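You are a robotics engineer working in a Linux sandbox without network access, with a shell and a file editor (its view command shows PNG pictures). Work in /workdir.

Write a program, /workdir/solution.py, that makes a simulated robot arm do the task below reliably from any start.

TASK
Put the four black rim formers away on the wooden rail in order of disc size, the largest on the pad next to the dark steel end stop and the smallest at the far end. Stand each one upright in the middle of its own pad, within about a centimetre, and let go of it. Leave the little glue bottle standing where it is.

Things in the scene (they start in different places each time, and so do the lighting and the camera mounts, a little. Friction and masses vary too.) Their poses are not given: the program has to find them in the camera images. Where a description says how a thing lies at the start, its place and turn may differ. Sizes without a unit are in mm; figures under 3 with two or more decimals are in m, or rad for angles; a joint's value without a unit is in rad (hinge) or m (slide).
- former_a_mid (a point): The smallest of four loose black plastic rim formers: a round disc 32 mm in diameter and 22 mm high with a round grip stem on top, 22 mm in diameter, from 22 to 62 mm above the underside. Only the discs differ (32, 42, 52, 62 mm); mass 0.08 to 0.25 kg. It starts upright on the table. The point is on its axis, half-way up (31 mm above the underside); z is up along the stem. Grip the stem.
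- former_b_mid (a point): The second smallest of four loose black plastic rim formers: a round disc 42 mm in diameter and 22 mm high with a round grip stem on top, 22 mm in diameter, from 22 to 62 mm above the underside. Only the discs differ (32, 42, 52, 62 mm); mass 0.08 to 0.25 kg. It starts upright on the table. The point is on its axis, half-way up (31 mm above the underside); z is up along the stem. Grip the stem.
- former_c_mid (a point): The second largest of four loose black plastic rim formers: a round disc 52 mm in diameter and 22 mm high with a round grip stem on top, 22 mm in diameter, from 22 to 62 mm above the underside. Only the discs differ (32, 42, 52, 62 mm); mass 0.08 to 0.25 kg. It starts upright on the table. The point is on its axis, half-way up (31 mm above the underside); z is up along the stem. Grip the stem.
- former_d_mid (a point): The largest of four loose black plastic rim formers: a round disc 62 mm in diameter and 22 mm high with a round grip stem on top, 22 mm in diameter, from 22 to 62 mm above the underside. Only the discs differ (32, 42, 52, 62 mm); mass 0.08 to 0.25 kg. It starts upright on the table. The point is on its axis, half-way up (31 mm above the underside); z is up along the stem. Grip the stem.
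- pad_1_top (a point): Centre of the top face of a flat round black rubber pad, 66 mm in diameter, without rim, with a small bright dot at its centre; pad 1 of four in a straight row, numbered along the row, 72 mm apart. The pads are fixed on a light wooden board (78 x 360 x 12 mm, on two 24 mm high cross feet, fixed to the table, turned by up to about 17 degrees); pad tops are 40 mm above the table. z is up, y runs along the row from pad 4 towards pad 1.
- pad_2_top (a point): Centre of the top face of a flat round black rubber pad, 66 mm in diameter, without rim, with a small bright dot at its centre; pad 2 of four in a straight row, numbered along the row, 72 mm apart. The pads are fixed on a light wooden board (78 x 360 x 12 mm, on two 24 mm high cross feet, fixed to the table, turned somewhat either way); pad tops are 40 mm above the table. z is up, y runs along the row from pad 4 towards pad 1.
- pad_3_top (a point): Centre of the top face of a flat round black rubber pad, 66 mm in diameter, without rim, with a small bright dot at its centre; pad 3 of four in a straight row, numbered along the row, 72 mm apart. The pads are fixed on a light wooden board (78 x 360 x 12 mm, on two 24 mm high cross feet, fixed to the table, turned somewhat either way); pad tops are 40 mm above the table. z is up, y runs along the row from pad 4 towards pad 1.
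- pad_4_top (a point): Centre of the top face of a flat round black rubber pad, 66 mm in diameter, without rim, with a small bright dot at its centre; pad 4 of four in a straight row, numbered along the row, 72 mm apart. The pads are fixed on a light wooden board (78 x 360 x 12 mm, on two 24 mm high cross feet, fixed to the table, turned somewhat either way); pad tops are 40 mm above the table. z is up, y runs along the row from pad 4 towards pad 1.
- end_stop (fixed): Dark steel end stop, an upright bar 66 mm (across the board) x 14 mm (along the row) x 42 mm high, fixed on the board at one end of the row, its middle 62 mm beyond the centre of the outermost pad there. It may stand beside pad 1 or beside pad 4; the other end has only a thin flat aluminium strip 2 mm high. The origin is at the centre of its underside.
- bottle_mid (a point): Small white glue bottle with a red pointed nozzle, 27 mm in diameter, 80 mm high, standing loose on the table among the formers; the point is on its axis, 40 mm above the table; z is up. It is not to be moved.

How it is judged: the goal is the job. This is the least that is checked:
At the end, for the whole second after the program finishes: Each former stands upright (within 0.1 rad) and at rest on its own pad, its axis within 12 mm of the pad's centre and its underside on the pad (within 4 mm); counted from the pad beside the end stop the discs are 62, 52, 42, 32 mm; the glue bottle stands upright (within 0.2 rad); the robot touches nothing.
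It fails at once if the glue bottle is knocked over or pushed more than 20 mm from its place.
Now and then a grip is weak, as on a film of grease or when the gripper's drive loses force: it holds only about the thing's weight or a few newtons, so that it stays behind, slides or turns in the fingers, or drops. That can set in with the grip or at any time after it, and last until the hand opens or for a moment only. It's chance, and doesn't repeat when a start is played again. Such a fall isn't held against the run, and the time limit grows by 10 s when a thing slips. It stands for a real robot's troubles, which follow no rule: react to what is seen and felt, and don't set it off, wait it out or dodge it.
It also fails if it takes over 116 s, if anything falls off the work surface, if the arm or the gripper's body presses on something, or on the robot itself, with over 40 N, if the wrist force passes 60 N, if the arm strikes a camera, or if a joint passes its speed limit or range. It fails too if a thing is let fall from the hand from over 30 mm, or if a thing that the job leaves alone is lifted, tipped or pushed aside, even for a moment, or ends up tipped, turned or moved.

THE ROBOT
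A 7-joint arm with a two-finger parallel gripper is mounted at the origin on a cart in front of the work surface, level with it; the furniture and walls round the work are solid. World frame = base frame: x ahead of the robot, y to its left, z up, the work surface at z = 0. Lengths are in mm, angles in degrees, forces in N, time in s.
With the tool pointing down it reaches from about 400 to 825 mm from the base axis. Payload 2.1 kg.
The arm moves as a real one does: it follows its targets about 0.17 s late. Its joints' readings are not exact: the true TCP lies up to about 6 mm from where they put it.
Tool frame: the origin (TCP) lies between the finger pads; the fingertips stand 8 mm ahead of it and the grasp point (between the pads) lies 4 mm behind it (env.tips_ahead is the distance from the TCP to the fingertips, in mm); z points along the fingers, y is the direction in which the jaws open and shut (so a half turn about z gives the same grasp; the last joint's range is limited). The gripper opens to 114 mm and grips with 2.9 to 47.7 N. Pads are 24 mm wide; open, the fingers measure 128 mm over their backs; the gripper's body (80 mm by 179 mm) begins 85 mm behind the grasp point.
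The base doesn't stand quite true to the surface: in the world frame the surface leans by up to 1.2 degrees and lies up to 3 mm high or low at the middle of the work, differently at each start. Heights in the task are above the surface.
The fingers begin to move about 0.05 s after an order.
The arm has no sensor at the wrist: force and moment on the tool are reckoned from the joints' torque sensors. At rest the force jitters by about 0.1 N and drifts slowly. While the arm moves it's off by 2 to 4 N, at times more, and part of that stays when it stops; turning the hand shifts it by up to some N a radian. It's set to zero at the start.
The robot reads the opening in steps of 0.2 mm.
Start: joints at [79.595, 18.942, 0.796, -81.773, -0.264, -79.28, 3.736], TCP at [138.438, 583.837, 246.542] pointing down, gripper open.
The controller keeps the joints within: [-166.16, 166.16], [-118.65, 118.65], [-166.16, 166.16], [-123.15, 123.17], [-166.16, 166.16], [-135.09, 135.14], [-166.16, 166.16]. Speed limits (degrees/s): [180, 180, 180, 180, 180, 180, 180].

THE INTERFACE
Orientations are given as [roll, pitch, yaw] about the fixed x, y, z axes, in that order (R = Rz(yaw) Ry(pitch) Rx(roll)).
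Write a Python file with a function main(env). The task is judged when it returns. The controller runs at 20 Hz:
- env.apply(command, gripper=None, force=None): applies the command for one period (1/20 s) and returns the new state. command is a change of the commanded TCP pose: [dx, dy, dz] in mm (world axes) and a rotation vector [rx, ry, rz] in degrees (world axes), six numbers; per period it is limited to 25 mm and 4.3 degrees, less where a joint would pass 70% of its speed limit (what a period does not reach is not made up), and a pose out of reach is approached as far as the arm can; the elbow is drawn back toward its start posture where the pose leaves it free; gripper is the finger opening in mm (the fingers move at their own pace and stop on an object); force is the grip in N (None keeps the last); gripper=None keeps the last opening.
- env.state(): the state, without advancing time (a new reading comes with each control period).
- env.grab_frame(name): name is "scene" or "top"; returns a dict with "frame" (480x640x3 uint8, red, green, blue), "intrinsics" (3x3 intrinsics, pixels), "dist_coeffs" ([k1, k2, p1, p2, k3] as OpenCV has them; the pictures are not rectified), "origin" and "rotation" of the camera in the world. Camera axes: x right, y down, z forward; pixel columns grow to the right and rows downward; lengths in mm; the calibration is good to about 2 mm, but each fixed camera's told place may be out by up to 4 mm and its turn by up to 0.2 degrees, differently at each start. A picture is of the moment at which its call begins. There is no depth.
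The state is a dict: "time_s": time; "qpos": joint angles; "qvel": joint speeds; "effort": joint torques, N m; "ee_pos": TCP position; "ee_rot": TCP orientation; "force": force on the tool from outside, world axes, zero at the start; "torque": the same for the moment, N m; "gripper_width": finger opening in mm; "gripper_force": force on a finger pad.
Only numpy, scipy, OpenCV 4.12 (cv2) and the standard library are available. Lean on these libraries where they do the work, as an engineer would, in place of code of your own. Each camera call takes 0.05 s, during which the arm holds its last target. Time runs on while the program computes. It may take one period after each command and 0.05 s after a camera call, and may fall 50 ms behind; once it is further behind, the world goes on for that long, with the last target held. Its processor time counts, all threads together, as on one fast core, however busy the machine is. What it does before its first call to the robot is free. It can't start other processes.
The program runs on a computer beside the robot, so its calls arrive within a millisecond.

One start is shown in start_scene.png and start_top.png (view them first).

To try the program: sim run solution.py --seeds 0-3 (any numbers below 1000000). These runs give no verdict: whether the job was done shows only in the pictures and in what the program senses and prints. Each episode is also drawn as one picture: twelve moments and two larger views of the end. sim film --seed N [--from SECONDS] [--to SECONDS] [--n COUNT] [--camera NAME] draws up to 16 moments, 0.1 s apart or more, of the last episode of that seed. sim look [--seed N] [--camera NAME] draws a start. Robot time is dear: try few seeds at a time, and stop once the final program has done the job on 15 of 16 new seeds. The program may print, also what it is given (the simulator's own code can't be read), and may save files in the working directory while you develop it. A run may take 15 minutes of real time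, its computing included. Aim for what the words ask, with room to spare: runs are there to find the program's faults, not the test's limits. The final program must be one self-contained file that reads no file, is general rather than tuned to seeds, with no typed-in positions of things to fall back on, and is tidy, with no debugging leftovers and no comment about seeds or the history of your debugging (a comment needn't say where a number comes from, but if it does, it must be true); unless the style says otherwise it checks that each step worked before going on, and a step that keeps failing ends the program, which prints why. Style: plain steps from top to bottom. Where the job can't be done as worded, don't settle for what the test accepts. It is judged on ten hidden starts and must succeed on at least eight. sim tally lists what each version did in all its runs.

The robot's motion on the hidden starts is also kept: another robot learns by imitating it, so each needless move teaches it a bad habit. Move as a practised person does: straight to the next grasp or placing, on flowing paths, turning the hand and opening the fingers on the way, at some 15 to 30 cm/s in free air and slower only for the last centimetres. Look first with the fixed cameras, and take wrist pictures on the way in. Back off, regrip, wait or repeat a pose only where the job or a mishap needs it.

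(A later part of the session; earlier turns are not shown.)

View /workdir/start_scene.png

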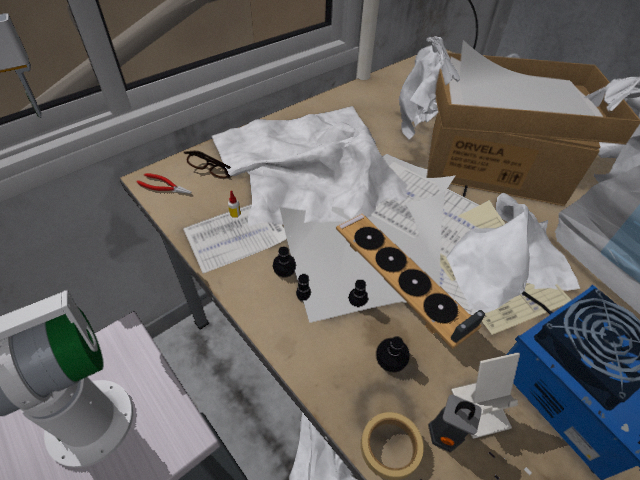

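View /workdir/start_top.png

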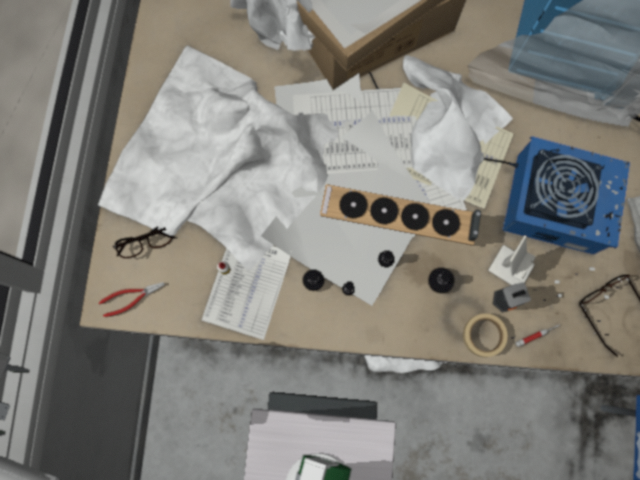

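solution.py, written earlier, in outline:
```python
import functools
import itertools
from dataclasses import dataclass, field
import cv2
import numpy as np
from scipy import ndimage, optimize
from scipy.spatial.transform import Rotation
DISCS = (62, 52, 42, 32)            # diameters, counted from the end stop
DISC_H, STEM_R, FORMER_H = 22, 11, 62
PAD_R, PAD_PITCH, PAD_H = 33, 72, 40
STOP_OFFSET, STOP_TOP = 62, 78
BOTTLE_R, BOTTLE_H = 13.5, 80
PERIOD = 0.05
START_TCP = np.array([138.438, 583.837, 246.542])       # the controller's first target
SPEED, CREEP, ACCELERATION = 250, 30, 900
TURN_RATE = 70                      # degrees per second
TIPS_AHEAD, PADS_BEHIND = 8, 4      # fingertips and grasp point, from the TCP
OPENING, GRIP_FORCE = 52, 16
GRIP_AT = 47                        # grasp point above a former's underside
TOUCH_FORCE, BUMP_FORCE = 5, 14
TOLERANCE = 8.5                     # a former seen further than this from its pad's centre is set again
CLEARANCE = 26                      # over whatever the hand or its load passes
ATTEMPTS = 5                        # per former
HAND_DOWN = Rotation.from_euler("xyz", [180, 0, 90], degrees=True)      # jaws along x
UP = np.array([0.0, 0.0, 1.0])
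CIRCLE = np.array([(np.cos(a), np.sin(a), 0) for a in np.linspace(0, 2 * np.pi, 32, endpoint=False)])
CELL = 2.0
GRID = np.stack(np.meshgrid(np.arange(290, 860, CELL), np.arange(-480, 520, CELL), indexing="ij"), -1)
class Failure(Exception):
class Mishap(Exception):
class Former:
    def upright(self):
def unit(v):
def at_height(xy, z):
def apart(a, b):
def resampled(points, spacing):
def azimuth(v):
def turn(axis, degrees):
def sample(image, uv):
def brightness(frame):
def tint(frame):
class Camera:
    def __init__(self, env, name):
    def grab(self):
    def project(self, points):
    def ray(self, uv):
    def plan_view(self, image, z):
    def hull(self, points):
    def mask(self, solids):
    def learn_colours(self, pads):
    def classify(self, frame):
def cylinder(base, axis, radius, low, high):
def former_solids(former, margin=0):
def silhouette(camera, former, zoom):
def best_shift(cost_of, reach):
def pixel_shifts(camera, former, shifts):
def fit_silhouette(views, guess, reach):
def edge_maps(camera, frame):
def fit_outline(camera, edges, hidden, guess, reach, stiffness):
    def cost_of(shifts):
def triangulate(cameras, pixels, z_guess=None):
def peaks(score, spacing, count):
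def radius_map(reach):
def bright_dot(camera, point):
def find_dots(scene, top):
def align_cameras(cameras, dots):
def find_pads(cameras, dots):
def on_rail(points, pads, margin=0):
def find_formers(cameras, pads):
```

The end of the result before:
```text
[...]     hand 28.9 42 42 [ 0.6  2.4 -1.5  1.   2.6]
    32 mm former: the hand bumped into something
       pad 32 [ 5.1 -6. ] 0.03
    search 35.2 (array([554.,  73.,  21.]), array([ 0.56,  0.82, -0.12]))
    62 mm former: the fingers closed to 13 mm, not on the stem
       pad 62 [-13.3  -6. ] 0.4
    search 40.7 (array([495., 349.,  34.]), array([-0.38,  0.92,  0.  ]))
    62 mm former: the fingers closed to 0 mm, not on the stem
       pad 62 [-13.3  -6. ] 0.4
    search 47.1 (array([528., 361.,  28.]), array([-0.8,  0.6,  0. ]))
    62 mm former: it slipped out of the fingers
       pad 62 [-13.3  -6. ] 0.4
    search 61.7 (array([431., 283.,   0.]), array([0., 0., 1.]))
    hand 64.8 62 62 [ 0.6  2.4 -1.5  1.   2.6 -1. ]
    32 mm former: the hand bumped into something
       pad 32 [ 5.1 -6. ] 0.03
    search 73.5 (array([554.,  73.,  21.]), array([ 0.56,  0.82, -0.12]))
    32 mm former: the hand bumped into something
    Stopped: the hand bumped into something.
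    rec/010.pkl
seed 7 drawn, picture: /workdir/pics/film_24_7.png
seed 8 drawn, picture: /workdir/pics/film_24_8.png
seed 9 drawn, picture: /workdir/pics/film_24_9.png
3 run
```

```bash
cd /workdir; sim film --seed 9 --from 28 --to 62 --n 16; sim film --seed 7 --from 30.5 --to 33 --n 4; cat > v5.py <<'E'
import pickle,numpy as np,cv2,sys,re
from solution import *
class E:
    def __init__(s,p): s.p=p
    def grab_frame(s,n): return [r for m,_,r in s.p if m==n][0]
tiles=[]
for fn,t,D,base,ax in eval(sys.argv[1]):
    log,pics=pickle.load(open('rec/%03d.pkl'%fn,'rb')); b=Bench(E(pics)); f=Former(D,np.array(base,float),unit(np.array(ax,float)))
    for c in b.cameras:
        r=min([p for p in pics if p[0]==c.name],key=lambda p:abs(p[1]['time_s']-t-.1))[2]
        u,v=c.project(f.base+25*f.axis).astype(int); w=39
        im=cv2.resize((255*(r['frame'][v-w:v+w,u-w:u+w,::-1]/255)**.7).astype('u1'),(312,312),interpolation=cv2.INTER_CUBIC)
        for s in former_solids(f): cv2.polylines(im,[((c.hull(s)-[u-w,v-w]+.5)*4).astype('i4')],True,(0,255,0))
        tiles.append(im)
while len(tiles)%6: tiles.append(0*im)
cv2.imwrite('pics/z.png',np.vstack([np.hstack(tiles[i:i+6]) for i in range(0,len(tiles),6)]))
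E
python3 v5.py "[(8,8.5,52,[603,-31,-1],[0,0,1]),(8,14.8,32,[613,30,23],[.31,-.94,-.12]),(8,30.6,42,[586,-76,25],[.58,.77,-.24]),(9,7.1,32,[499,119,16],[.89,-.44,-.12]),(9,13.9,62,[406,15,33],[.97,.25,0]),(9,20.9,42,[527,-42,26],[-.96,-.14,-.24]),(9,28.5,52,[552,-122,24],[-.82,.57,0]),(10,17.9,62,[503,353,34],[-.45,.89,0]),(10,25.2,32,[554,73,21],[.56,.82,-.12]),(10,40.7,62,[495,349,34],[-.38,.92,0]),(10,47.1,62,[528,361,28],[-.8,.6,0])]"
```

View /workdir/pics/z.png

```text
picture: /workdir/pics/part_0_9.png
picture: /workdir/pics/part_1_7.png
```

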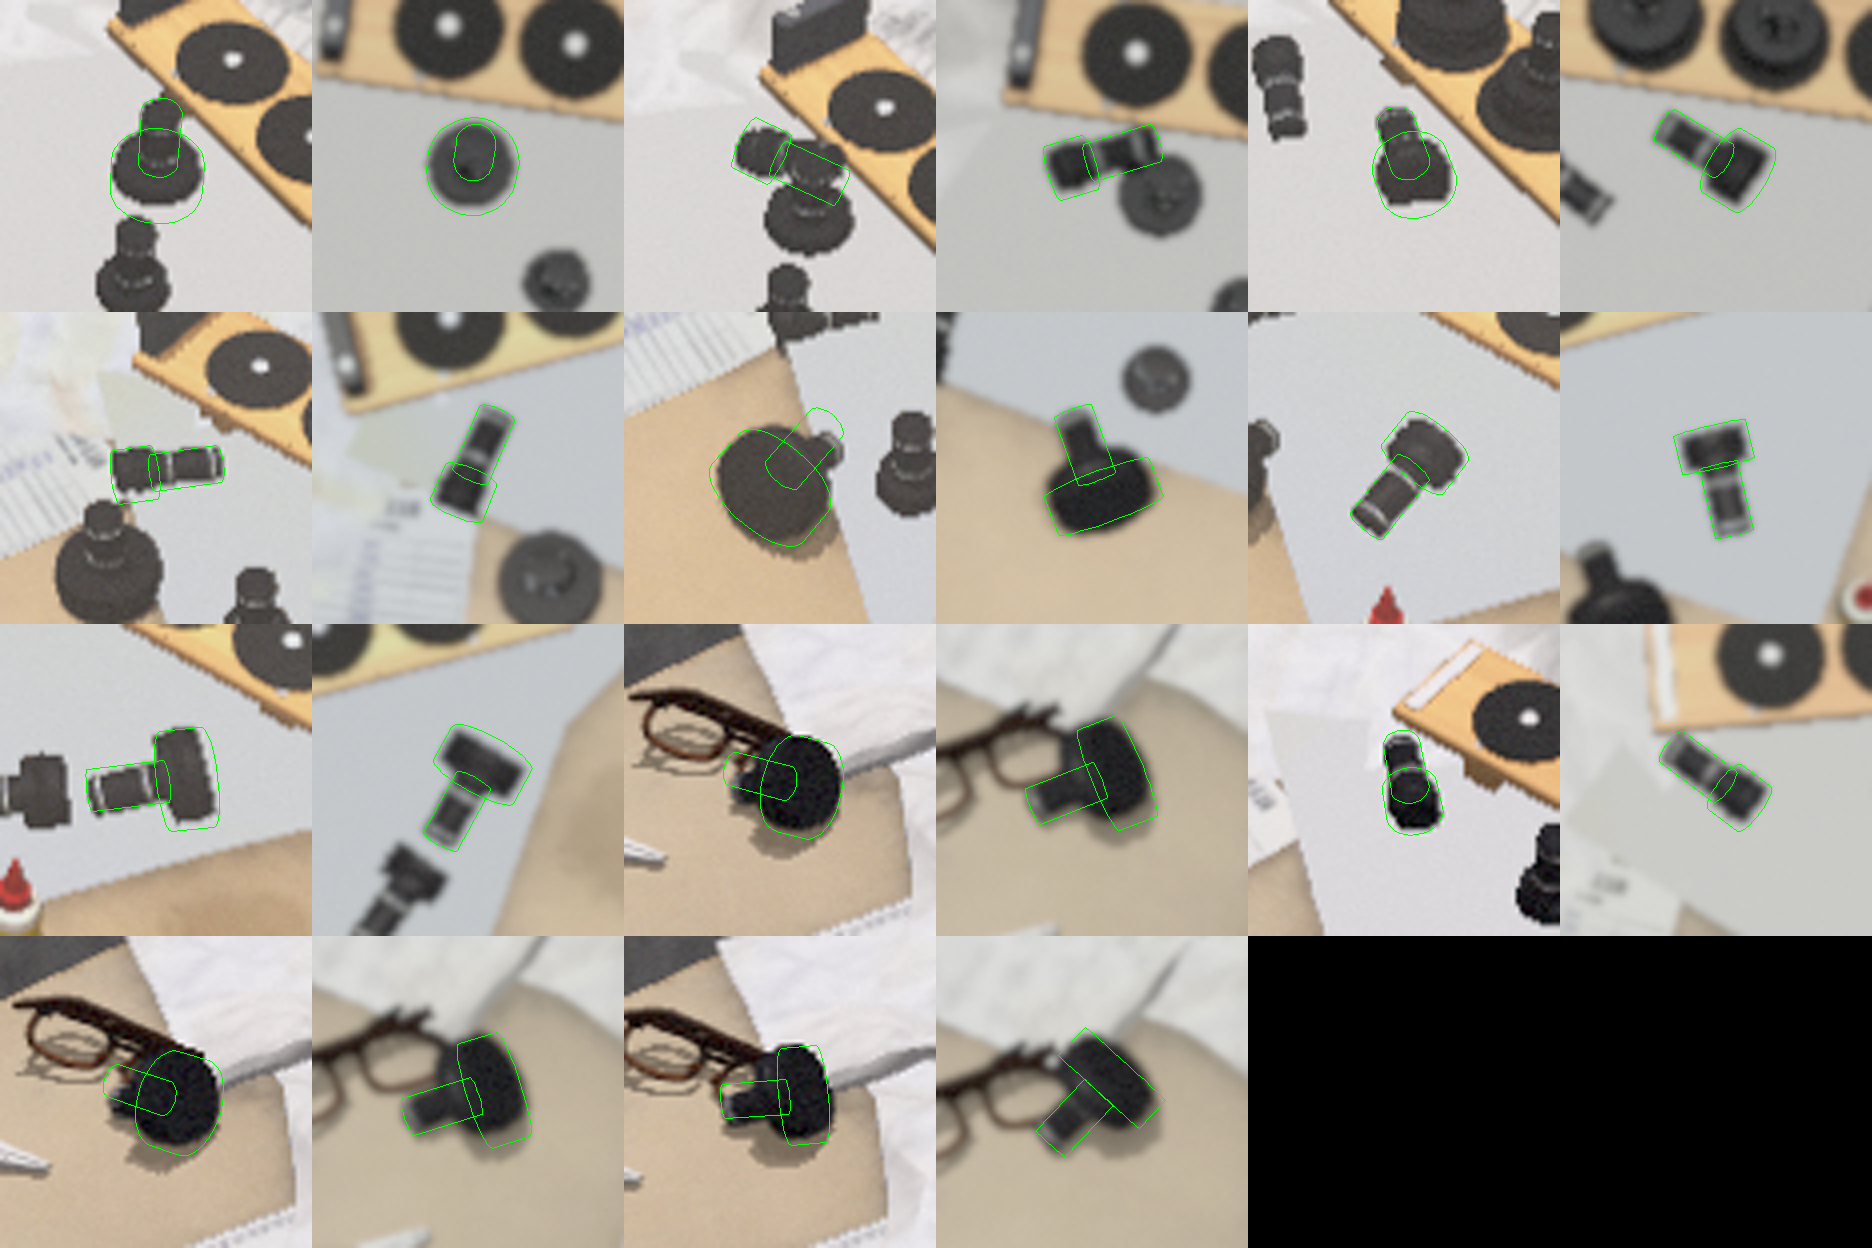

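View /workdir/pics/part_0_9.png

```bash
cd /workdir; cat > lg.py <<'E'
import pickle,numpy as np,sys
np.set_printoptions(precision=1,suppress=True,linewidth=200)
log,_=pickle.load(open('rec/%03d.pkl'%int(sys.argv[1]),'rb')); cum=np.cumsum([l[0][:3] for l in log],0)+[138.4,583.8,246.5]
for i,(c,k,s) in enumerate(log):
    if float(sys.argv[2])<s['time_s']<float(sys.argv[3]) and i%int(sys.argv[4])==0: print(round(s['time_s'],2),cum[i].round(),s['ee_pos'].round(),s['ee_rot'].round(),s['force'],round(s['gripper_width'],1),round(s['gripper_force']),s['qpos'].round().astype(int))
E
python3 lg.py 8 32.2 33 1; echo; python3 lg.py 10 31.6 32.8 1; echo; python3 lg.py 10 49 60 4
```

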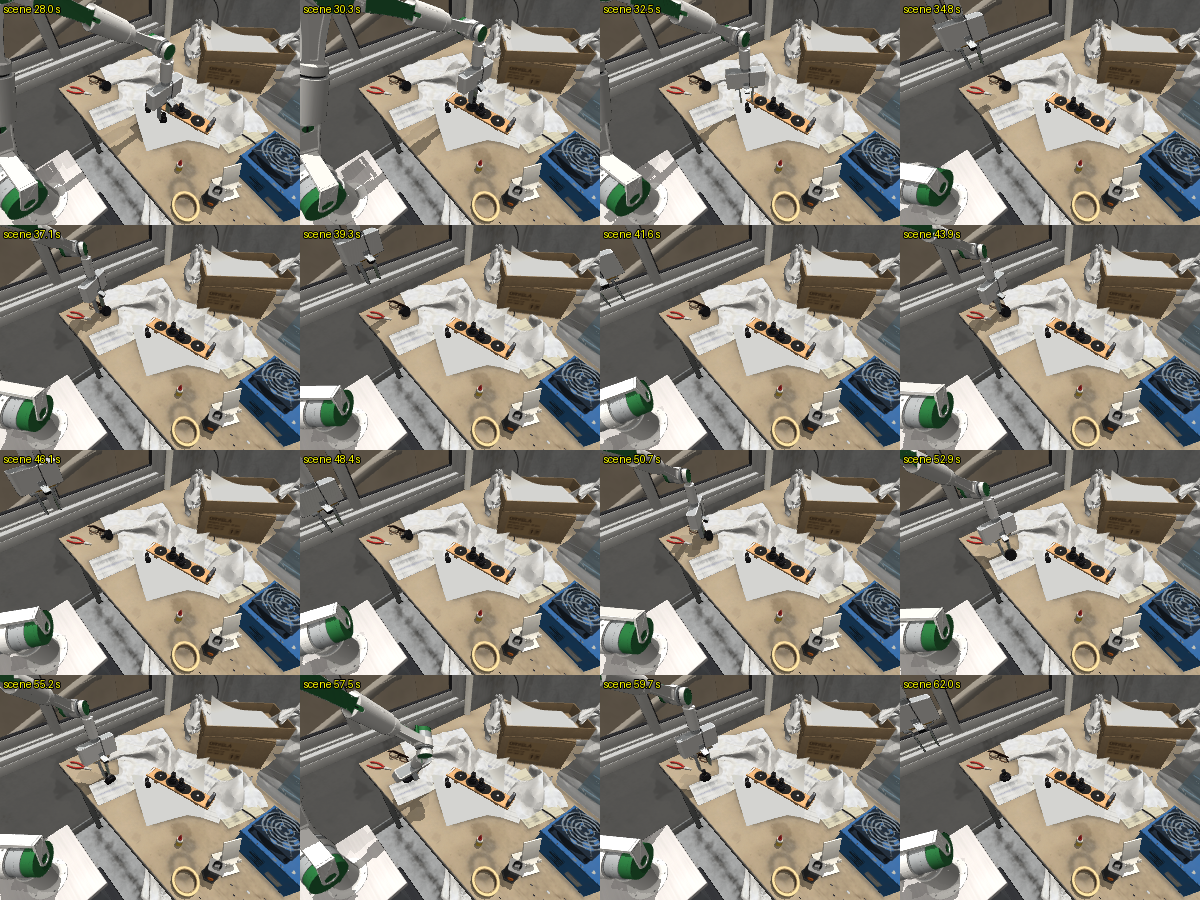

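```text
32.24 [610.   6. 173.] [587.  34. 191.] [180.  -0. 102.] [-1.6  1.8  0.1] 52.0 0 [  6  19   0 -89   0 -72 -95]
32.29 [614.   1. 164.] [594.  25. 185.] [180.  -0. 103.] [-1.2  1.5  0.9] 52.0 0 [  6  20   0 -88   0 -72 -97]
32.34 [619.  -4. 154.] [601.  17. 179.] [180.  -0. 104.] [-1.4  1.2  1.4] 52.0 0 [  5  21   0 -88   0 -71 -98]
32.39 [622.  -8. 143.] [606.  10. 171.] [180.  -0. 104.] [-0.5  1.   1.3] 52.0 0 [   4   22    0  -87    0  -70 -100]
32.44 [624. -11. 131.] [611.   3. 162.] [180.  -0. 105.] [-1.2  2.1  0.6] 52.0 0 [   3   23    0  -87    0  -70 -101]
32.49 [625. -13. 119.] [615.  -3. 153.] [180.  -0. 105.] [-1.8  1.7  1.1] 52.0 0 [   3   24    1  -87    0  -69 -102]
32.54 [626. -14. 107.] [620.  -9. 144.] [180.   0. 106.] [-2.4  1.2  0.6] 52.0 0 [   2   25    1  -87    0  -68 -103]
32.59 [626. -14.  94.] [623. -12. 133.] [180.   0. 107.] [0.  0.8 0.9] 52.0 0 [   2   25    1  -88    0  -66 -104]
32.64 [626. -14.  82.] [625. -14. 121.] [180.   0. 107.] [-0.6  0.5  1.6] 52.0 0 [   2   26    1  -88    0  -65 -105]
32.69 [626. -14.  70.] [626. -15. 109.] [180.   0. 108.] [-1.2  0.3  1. ] 52.0 0 [   1   27    1  -89    0  -64 -105]
32.74 [626. -14.  57.] [627. -16.  97.] [180.   0. 108.] [-1.7  0.   0.6] 52.0 0 [   1   28    1  -89    0  -63 -106]
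32.79 [626. -14.  45.] [627. -16.  85.] [180.   0. 108.] [-0.8  0.7  1. ] 52.0 0 [   1   28    1  -90    0  -61 -106]
32.84 [626. -14.  35.] [627. -16.  72.] [180.   0. 108.] [-1.7  0.3  1.6] 52.0 4 [   1   29    1  -91    0  -60 -106]
32.89 [626. -14.  27.] [627. -16.  72.] [180.   0. 109.] [-20.1   3.7  50.9] 51.8 26 [   1   29    1  -90    0  -60 -107]
32.94 [627. -15.  51.] [628. -16.  71.] [180.   0. 109.] [-30.2   7.9  75.3] 51.8 38 [   1   29    1  -90    0  -60 -107]

31.61 [579. 111.  91.] [587. 106. 131.] [180.  -0.  62.] [-0.1 -0.5  0.2] 52.0 0 [ 17  23  -4 -91   2 -65 -49]
31.66 [579. 111.  79.] [585. 109. 121.] [180.  -0.  60.] [-1.1 -0.1 -0.5] 52.0 0 [ 18  24  -5 -92   2 -64 -48]
31.71 [579. 111.  67.] [584. 111. 109.] [180.  -0.  59.] [-1.9 -1.5 -0. ] 52.0 0 [ 18  24  -5 -93   2 -62 -47]
31.76 [579. 111.  54.] [583. 112.  97.] [180.  -0.  58.] [-1.6 -1.5 -0.7] 52.0 0 [ 18  25  -5 -94   2 -61 -46]
31.81 [579. 111.  42.] [583. 113.  85.] [180.  -0.  57.] [-1.7 -1.8  0.1] 52.0 0 [ 18  26  -5 -95   3 -59 -45]
31.86 [579. 111.  33.] [582. 113.  73.] [180.  -0.  57.] [-0.8 -1.9 -1.1] 52.0 0 [ 18  26  -5 -95   3 -58 -44]
31.91 [579. 111.  25.] [582. 113.  61.] [180.  -0.  56.] [-0.  -1.2 -0.6] 52.0 0 [ 18  27  -5 -96   3 -57 -44]
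31.96 [579. 111.  19.] [582. 112.  50.] [180.  -0.  56.] [-1.  -1.5 -1.1] 52.0 0 [ 18  28  -5 -96   3 -55 -43]
32.01 [579. 111.  16.] [582. 112.  42.] [180.  -0.  56.] [-10.2   5.5  62.2] 52.0 39 [ 18  29  -5 -97   3 -55 -44]
32.06 [581. 112.  40.] [582. 112.  42.] [180.  -0.  56.] [-14.2   0.7  40.3] 51.8 20 [ 18  29  -5 -97   2 -55 -43]
32.11 [581. 112.  40.] [582. 112.  42.] [180.  -0.  56.] [-13.1  -0.4  34.7] 51.8 18 [ 18  29  -5 -97   3 -54 -43]
32.16 [581. 112.  40.] [582. 112.  42.] [180.  -0.  55.] [-9.  -1.5 18.5] 51.8 10 [ 18  29  -5 -97   3 -54 -43]
32.21 [581. 112.  40.] [582. 112.  42.] [180.  -0.  55.] [-5.5 -1.4 11.5] 52.0 6 [ 18  29  -5 -97   2 -54 -43]
32.26 [581. 112.  40.] [582. 112.  42.] [180.  -0.  55.] [-3.3 -1.1  8.1] 52.0 5 [ 18  28  -5 -97   2 -55 -43]
32.31 [581. 112.  40.] [582. 112.  42.] [180.  -0.  56.] [-1.8 -1.3  5.8] 52.0 4 [ 18  28  -4 -97   2 -55 -43]
32.36 [581. 112.  40.] [582. 112.  42.] [180.  -0.  56.] [-1.3 -1.4  4.8] 52.0 3 [ 18  28  -4 -97   2 -55 -43]
32.41 [581. 112.  40.] [582. 112.  42.] [180.  -0.  56.] [-1.1 -1.2  4.7] 52.0 3 [ 18  28  -4 -97   2 -55 -43]
32.46 [581. 112.  40.] [582. 112.  42.] [180.  -0.  56.] [-1.  -1.3  4.5] 52.0 3 [ 18  28  -4 -97   2 -55 -43]
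32.51 [581. 112.  40.] [582. 112.  42.] [180.  -0.  55.] [-0.7 -1.   4.4] 52.0 3 [ 18  28  -4 -97   2 -55 -43]
32.56 [581. 112.  40.] [582. 112.  42.] [180.  -0.  55.] [-1.1 -1.2  4.3] 52.0 3 [ 18  28  -4 -97   2 -55 -43]
32.61 [581. 112.  42.] [582. 112.  42.] [180.  -0.  55.] [-1.  -1.2  4.3] 52.0 3 [ 18  28  -4 -97   2 -55 -43]
32.66 [581. 112.  45.] [582. 112.  42.] [180.  -0.  55.] [-1.1 -1.4  2.4] 52.0 2 [ 18  28  -4 -97   2 -55 -43]
32.71 [581. 112.  50.] [582. 112.  43.] [180.  -0.  55.] [-1.  -1.3 -0.4] 52.0 0 [ 17  28  -4 -97   2 -55 -43]
32.76 [581. 112.  58.] [582. 112.  43.] [180.  -0.  55.] [-0.3 -1.5 -1.8] 52.0 0 [ 17  28  -4 -97   2 -55 -43]

49.08 [403. 412. 112.] [365. 419. 125.] [-180.    0.  129.] [-0.8  2.7  0.1] 52.0 0 [ 54  19  -1 -98   0 -63 -77]
49.28 [447. 400.  91.] [410. 408. 106.] [-180.   -0.  136.] [-1.4  3.5 -0.9] 52.0 0 [ 49  22   0 -96   0 -62 -88]
49.48 [485. 391.  65.] [453. 396.  84.] [-180.   -0.  141.] [-2.7  4.5 -0.6] 52.0 0 [ 45  26   0 -93   0 -61 -96]
49.68 [489. 389.  34.] [486. 386.  57.] [180.   0. 142.] [-1.   2.8  0.8] 52.0 0 [  42   30    0  -92    0  -58 -100]
49.88 [489. 389.  24.] [489. 393.  33.] [180.  -0. 143.] [-2.3  3.4 -0.5] 52.0 0 [  42   32    1  -92    0  -56 -101]
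50.08 [489. 389.  24.] [488. 391.  25.] [-180.   -0.  143.] [-1.7  3.3 -0.6] 43.7 0 [  41   32    1  -93    0  -55 -101]
50.28 [489. 389.  24.] [489. 391.  24.] [180.  -0. 143.] [-1.8  3.7  0.2] 20.4 15 [  41   32    1  -93    0  -55 -101]
50.48 [489. 389.  30.] [489. 390.  24.] [180.  -0. 143.] [-2.4  4.3  0.6] 20.4 15 [  41   32    1  -93    0  -55 -100]
50.68 [486. 383.  54.] [486. 383.  30.] [-179.   -0.  138.] [-1.5  3.9 -3.9] 20.0 15 [ 42  32   0 -93   0 -56 -96]
50.88 [472. 352.  67.] [484. 375.  53.] [180.  -0. 128.] [-0.6  4.2 -3.5] 20.0 15 [ 43  30  -3 -93   2 -57 -88]
51.08 [456. 316.  69.] [470. 343.  64.] [-180.    0.  115.] [ 0.1  2.5 -2.9] 20.0 15 [ 44  26  -6 -97   3 -57 -78]
51.28 [439. 280.  65.] [454. 307.  65.] [180.   0. 102.] [ 0.9  1.4 -3.1] 20.0 15 [  45   24   -9 -101    4  -55  -68]
51.48 [430. 260.  52.] [437. 273.  60.] [-180.    0.   93.] [-1.9  0.7 -2.4] 20.0 15 [  46   21  -12 -106    5  -54  -61]
51.68 [430. 260.  37.] [431. 260.  47.] [-180.    0.   90.] [-0.  -0.1 -1.5] 20.0 15 [  45   21  -12 -108    6  -51  -59]
51.88 [430. 260.  31.] [430. 260.  37.] [180.  -0.  90.] [-0.4  0.8 -2.7] 20.0 15 [  45   22  -12 -109    6  -50  -59]
52.08 [430. 260.  25.] [430. 261.  30.] [180.  -0.  90.] [-0.2 -0.2 -2.2] 20.0 15 [  45   22  -11 -109    6  -49  -59]
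52.28 [430. 260.  26.] [430. 261.  26.] [180.  -0.  90.] [-2.4 -0.1 11.5] 20.0 16 [  44   22  -11 -110    6  -48  -59]
52.48 [430. 260.  26.] [431. 260.  25.] [180.  -0.  90.] [-0.2  0.8 -1.5] 32.0 0 [  44   22  -11 -110    5  -48  -59]
52.68 [430. 260.  26.] [430. 256.  25.] [-180.    1.   90.] [-1.3  0.1 -0.7] 34.1 0 [  44   23  -11 -110    4  -49  -58]
52.88 [430. 259.  26.] [430. 257.  25.] [-180.    7.   90.] [-1.4 -0.2 -0.8] 34.1 0 [  48   25  -12 -107   -1  -53  -51]
53.08 [431. 259.  26.] [430. 258.  24.] [-180.   19.   90.] [-0.4 -0.2 -0. ] 34.1 0 [  54   31  -12 -102   -8  -62  -43]
53.28 [431. 258.  26.] [429. 260.  23.] [-180.   32.   90.] [-0.3 -0.5 -2.2] 34.1 0 [ 58  38 -13 -96 -14 -71 -37]
53.48 [431. 258.  25.] [430. 259.  22.] [-180.   41.   90.] [ 0.2  0.9 -0.9] 34.1 0 [ 60  43 -13 -92 -18 -79 -33]
53.68 [431. 258.  25.] [431. 257.  24.] [180.  44.  90.] [-0.4  0.6 -1.4] 34.1 0 [ 60  45 -13 -90 -19 -81 -32]
53.88 [431. 258.  25.] [431. 258.  25.] [180.  45.  90.] [ 0.3  0.9 -2.2] 21.0 16 [ 60  45 -12 -90 -19 -82 -32]
54.08 [431. 258.  38.] [431. 258.  26.] [-180.   45.   90.] [ 0.3  1.  -2.5] 21.0 16 [ 60  45 -12 -90 -20 -82 -32]
54.28 [431. 258.  43.] [431. 258.  37.] [180.  45.  90.] [-1.   1.  -3.2] 20.8 16 [ 60  44 -12 -90 -20 -83 -32]
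54.48 [431. 258.  43.] [432. 259.  42.] [180.  43.  90.] [-0.5  1.5 -3.9] 20.8 16 [ 59  42 -11 -91 -20 -82 -33]
54.68 [431. 258.  45.] [432. 258.  44.] [180.  37.  90.] [ 0.2  0.3 -2.5] 20.8 16 [ 58  39 -11 -93 -18 -78 -34]
54.88 [431. 258.  48.] [432. 257.  47.] [-180.   28.   90.] [-0.2  0.8 -2.5] 20.8 16 [ 55  33 -10 -98 -14 -71 -38]
55.08 [431. 258.  51.] [432. 256.  49.] [-180.   16.   90.] [-0.1 -0.4 -1.5] 20.8 16 [  50   26   -9 -103   -9  -62  -44]
55.28 [431. 258.  56.] [430. 255.  53.] [-179.    3.   90.] [ 1.1  0.5 -0.5] 20.8 16 [  42   20   -8 -108    1  -54  -56]
55.48 [431. 258.  61.] [429. 252.  57.] [-179.  -11.   90.] [-0.4  1.3 -0.4] 20.8 16 [  32   16   -5 -112   15  -48  -73]
55.68 [431. 258.  65.] [427. 253.  61.] [-179.  -23.   90.] [-0.   1.5 -4.6] 21.0 16 [  22   15   -2 -116   32  -47  -93]
55.88 [431. 258.  68.] [431. 252.  66.] [-180.  -34.   90.] [-0.4 -0.9 -4.1] 21.0 16 [  13   16   -1 -118   46  -49 -110]
56.08 [431. 258.  70.] [432. 250.  69.] [180. -41.  90.] [-0.5  0.3 -4.5] 21.0 16 [   8   17    0 -119   55  -53 -121]
56.28 [431. 258.  71.] [433. 251.  71.] [180. -44.  90.] [-0.1 -1.5 -4. ] 21.0 16 [   5   18    0 -119   58  -55 -125]
56.48 [431. 258.  72.] [431. 257.  72.] [180. -45.  90.] [-0.1 -1.  -4.7] 21.0 16 [   5   19    0 -119   59  -55 -126]
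56.68 [431. 258.  57.] [430. 260.  70.] [-180.  -45.   90.] [-1.2 -0.5 -3. ] 21.0 16 [   5   19    1 -119   59  -55 -126]
56.88 [431. 258.  47.] [431. 258.  54.] [-180.  -45.   90.] [ 0.2 -1.1 -3.6] 21.0 16 [   5   21    1 -120   60  -54 -128]
57.08 [431. 258.  52.] [433. 255.  49.] [-180.  -45.   89.] [-0.7  0.5 -0.3] 23.9 0 [   5   21    0 -120   61  -53 -129]
57.28 [431. 257.  52.] [430. 258.  50.] [-179.  -45.   90.] [-0.6 -0.3 -0.9] 48.1 0 [   5   21    1 -120   60  -53 -128]
57.48 [431. 257.  50.] [428. 254.  48.] [-179.  -39.   89.] [-0.7 -0.  -0.1] 52.0 0 [   9   19   -1 -119   55  -50 -121]
57.68 [432. 255.  47.] [426. 253.  45.] [-179.  -29.   89.] [ 0.1  0.5 -0.5] 52.0 0 [  18   17   -2 -118   41  -46 -103]
57.88 [432. 253.  43.] [422. 257.  43.] [-178.  -16.   90.] [-0.6  1.2 -0.8] 52.0 0 [  30   17   -5 -115   23  -46  -82]
58.08 [433. 252.  41.] [423. 257.  41.] [-179.   -5.   90.] [-0.4 -0.4 -1. ] 52.0 0 [  39   19   -8 -111   10  -49  -66]
58.28 [433. 252.  40.] [425. 256.  40.] [-179.   -1.   90.] [-2.5  1.7 -1. ] 52.0 0 [  42   20   -9 -110    6  -50  -60]
58.48 [433. 252.  40.] [430. 253.  40.] [-180.   -0.   90.] [-0.6  1.6 -0.4] 43.7 0 [  42   20   -9 -110    4  -50  -59]
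58.68 [433. 252.  40.] [433. 253.  40.] [180.  -0.  90.] [-0.7  1.9  0. ] 21.6 16 [  42   20   -9 -110    4  -50  -59]
58.88 [433. 252.  50.] [432. 250.  40.] [-180.    0.   90.] [ 0.4  0.3 -0.4] 10.4 0 [  42   20   -9 -110    4  -50  -59]
59.08 [433. 252.  50.] [432. 252.  47.] [-180.    0.   90.] [-0.3 -0.5 -1.4] 18.2 0 [  42   20   -9 -109    4  -51  -59]
59.28 [433. 252.  55.] [432. 252.  50.] [-180.    0.   90.] [-0.4  0.4 -2.4] 45.1 0 [  42   20   -8 -109    4  -51  -58]
59.48 [433. 252.  90.] [432. 252.  63.] [-180.    0.   90.] [-0.1  0.3 -2.6] 51.8 0 [  41   19   -8 -109    3  -53  -58]
59.68 [433. 252. 140.] [433. 252. 102.] [180.  -0.  90.] [-0.3  0.5 -1.9] 52.0 0 [  41   16   -8 -107    3  -58  -58]
59.88 [430. 254. 190.] [433. 252. 151.] [180.  -0.  90.] [-1.5  0.4 -1.9] 52.0 0 [  41   13   -8 -103    2  -64  -57]
```

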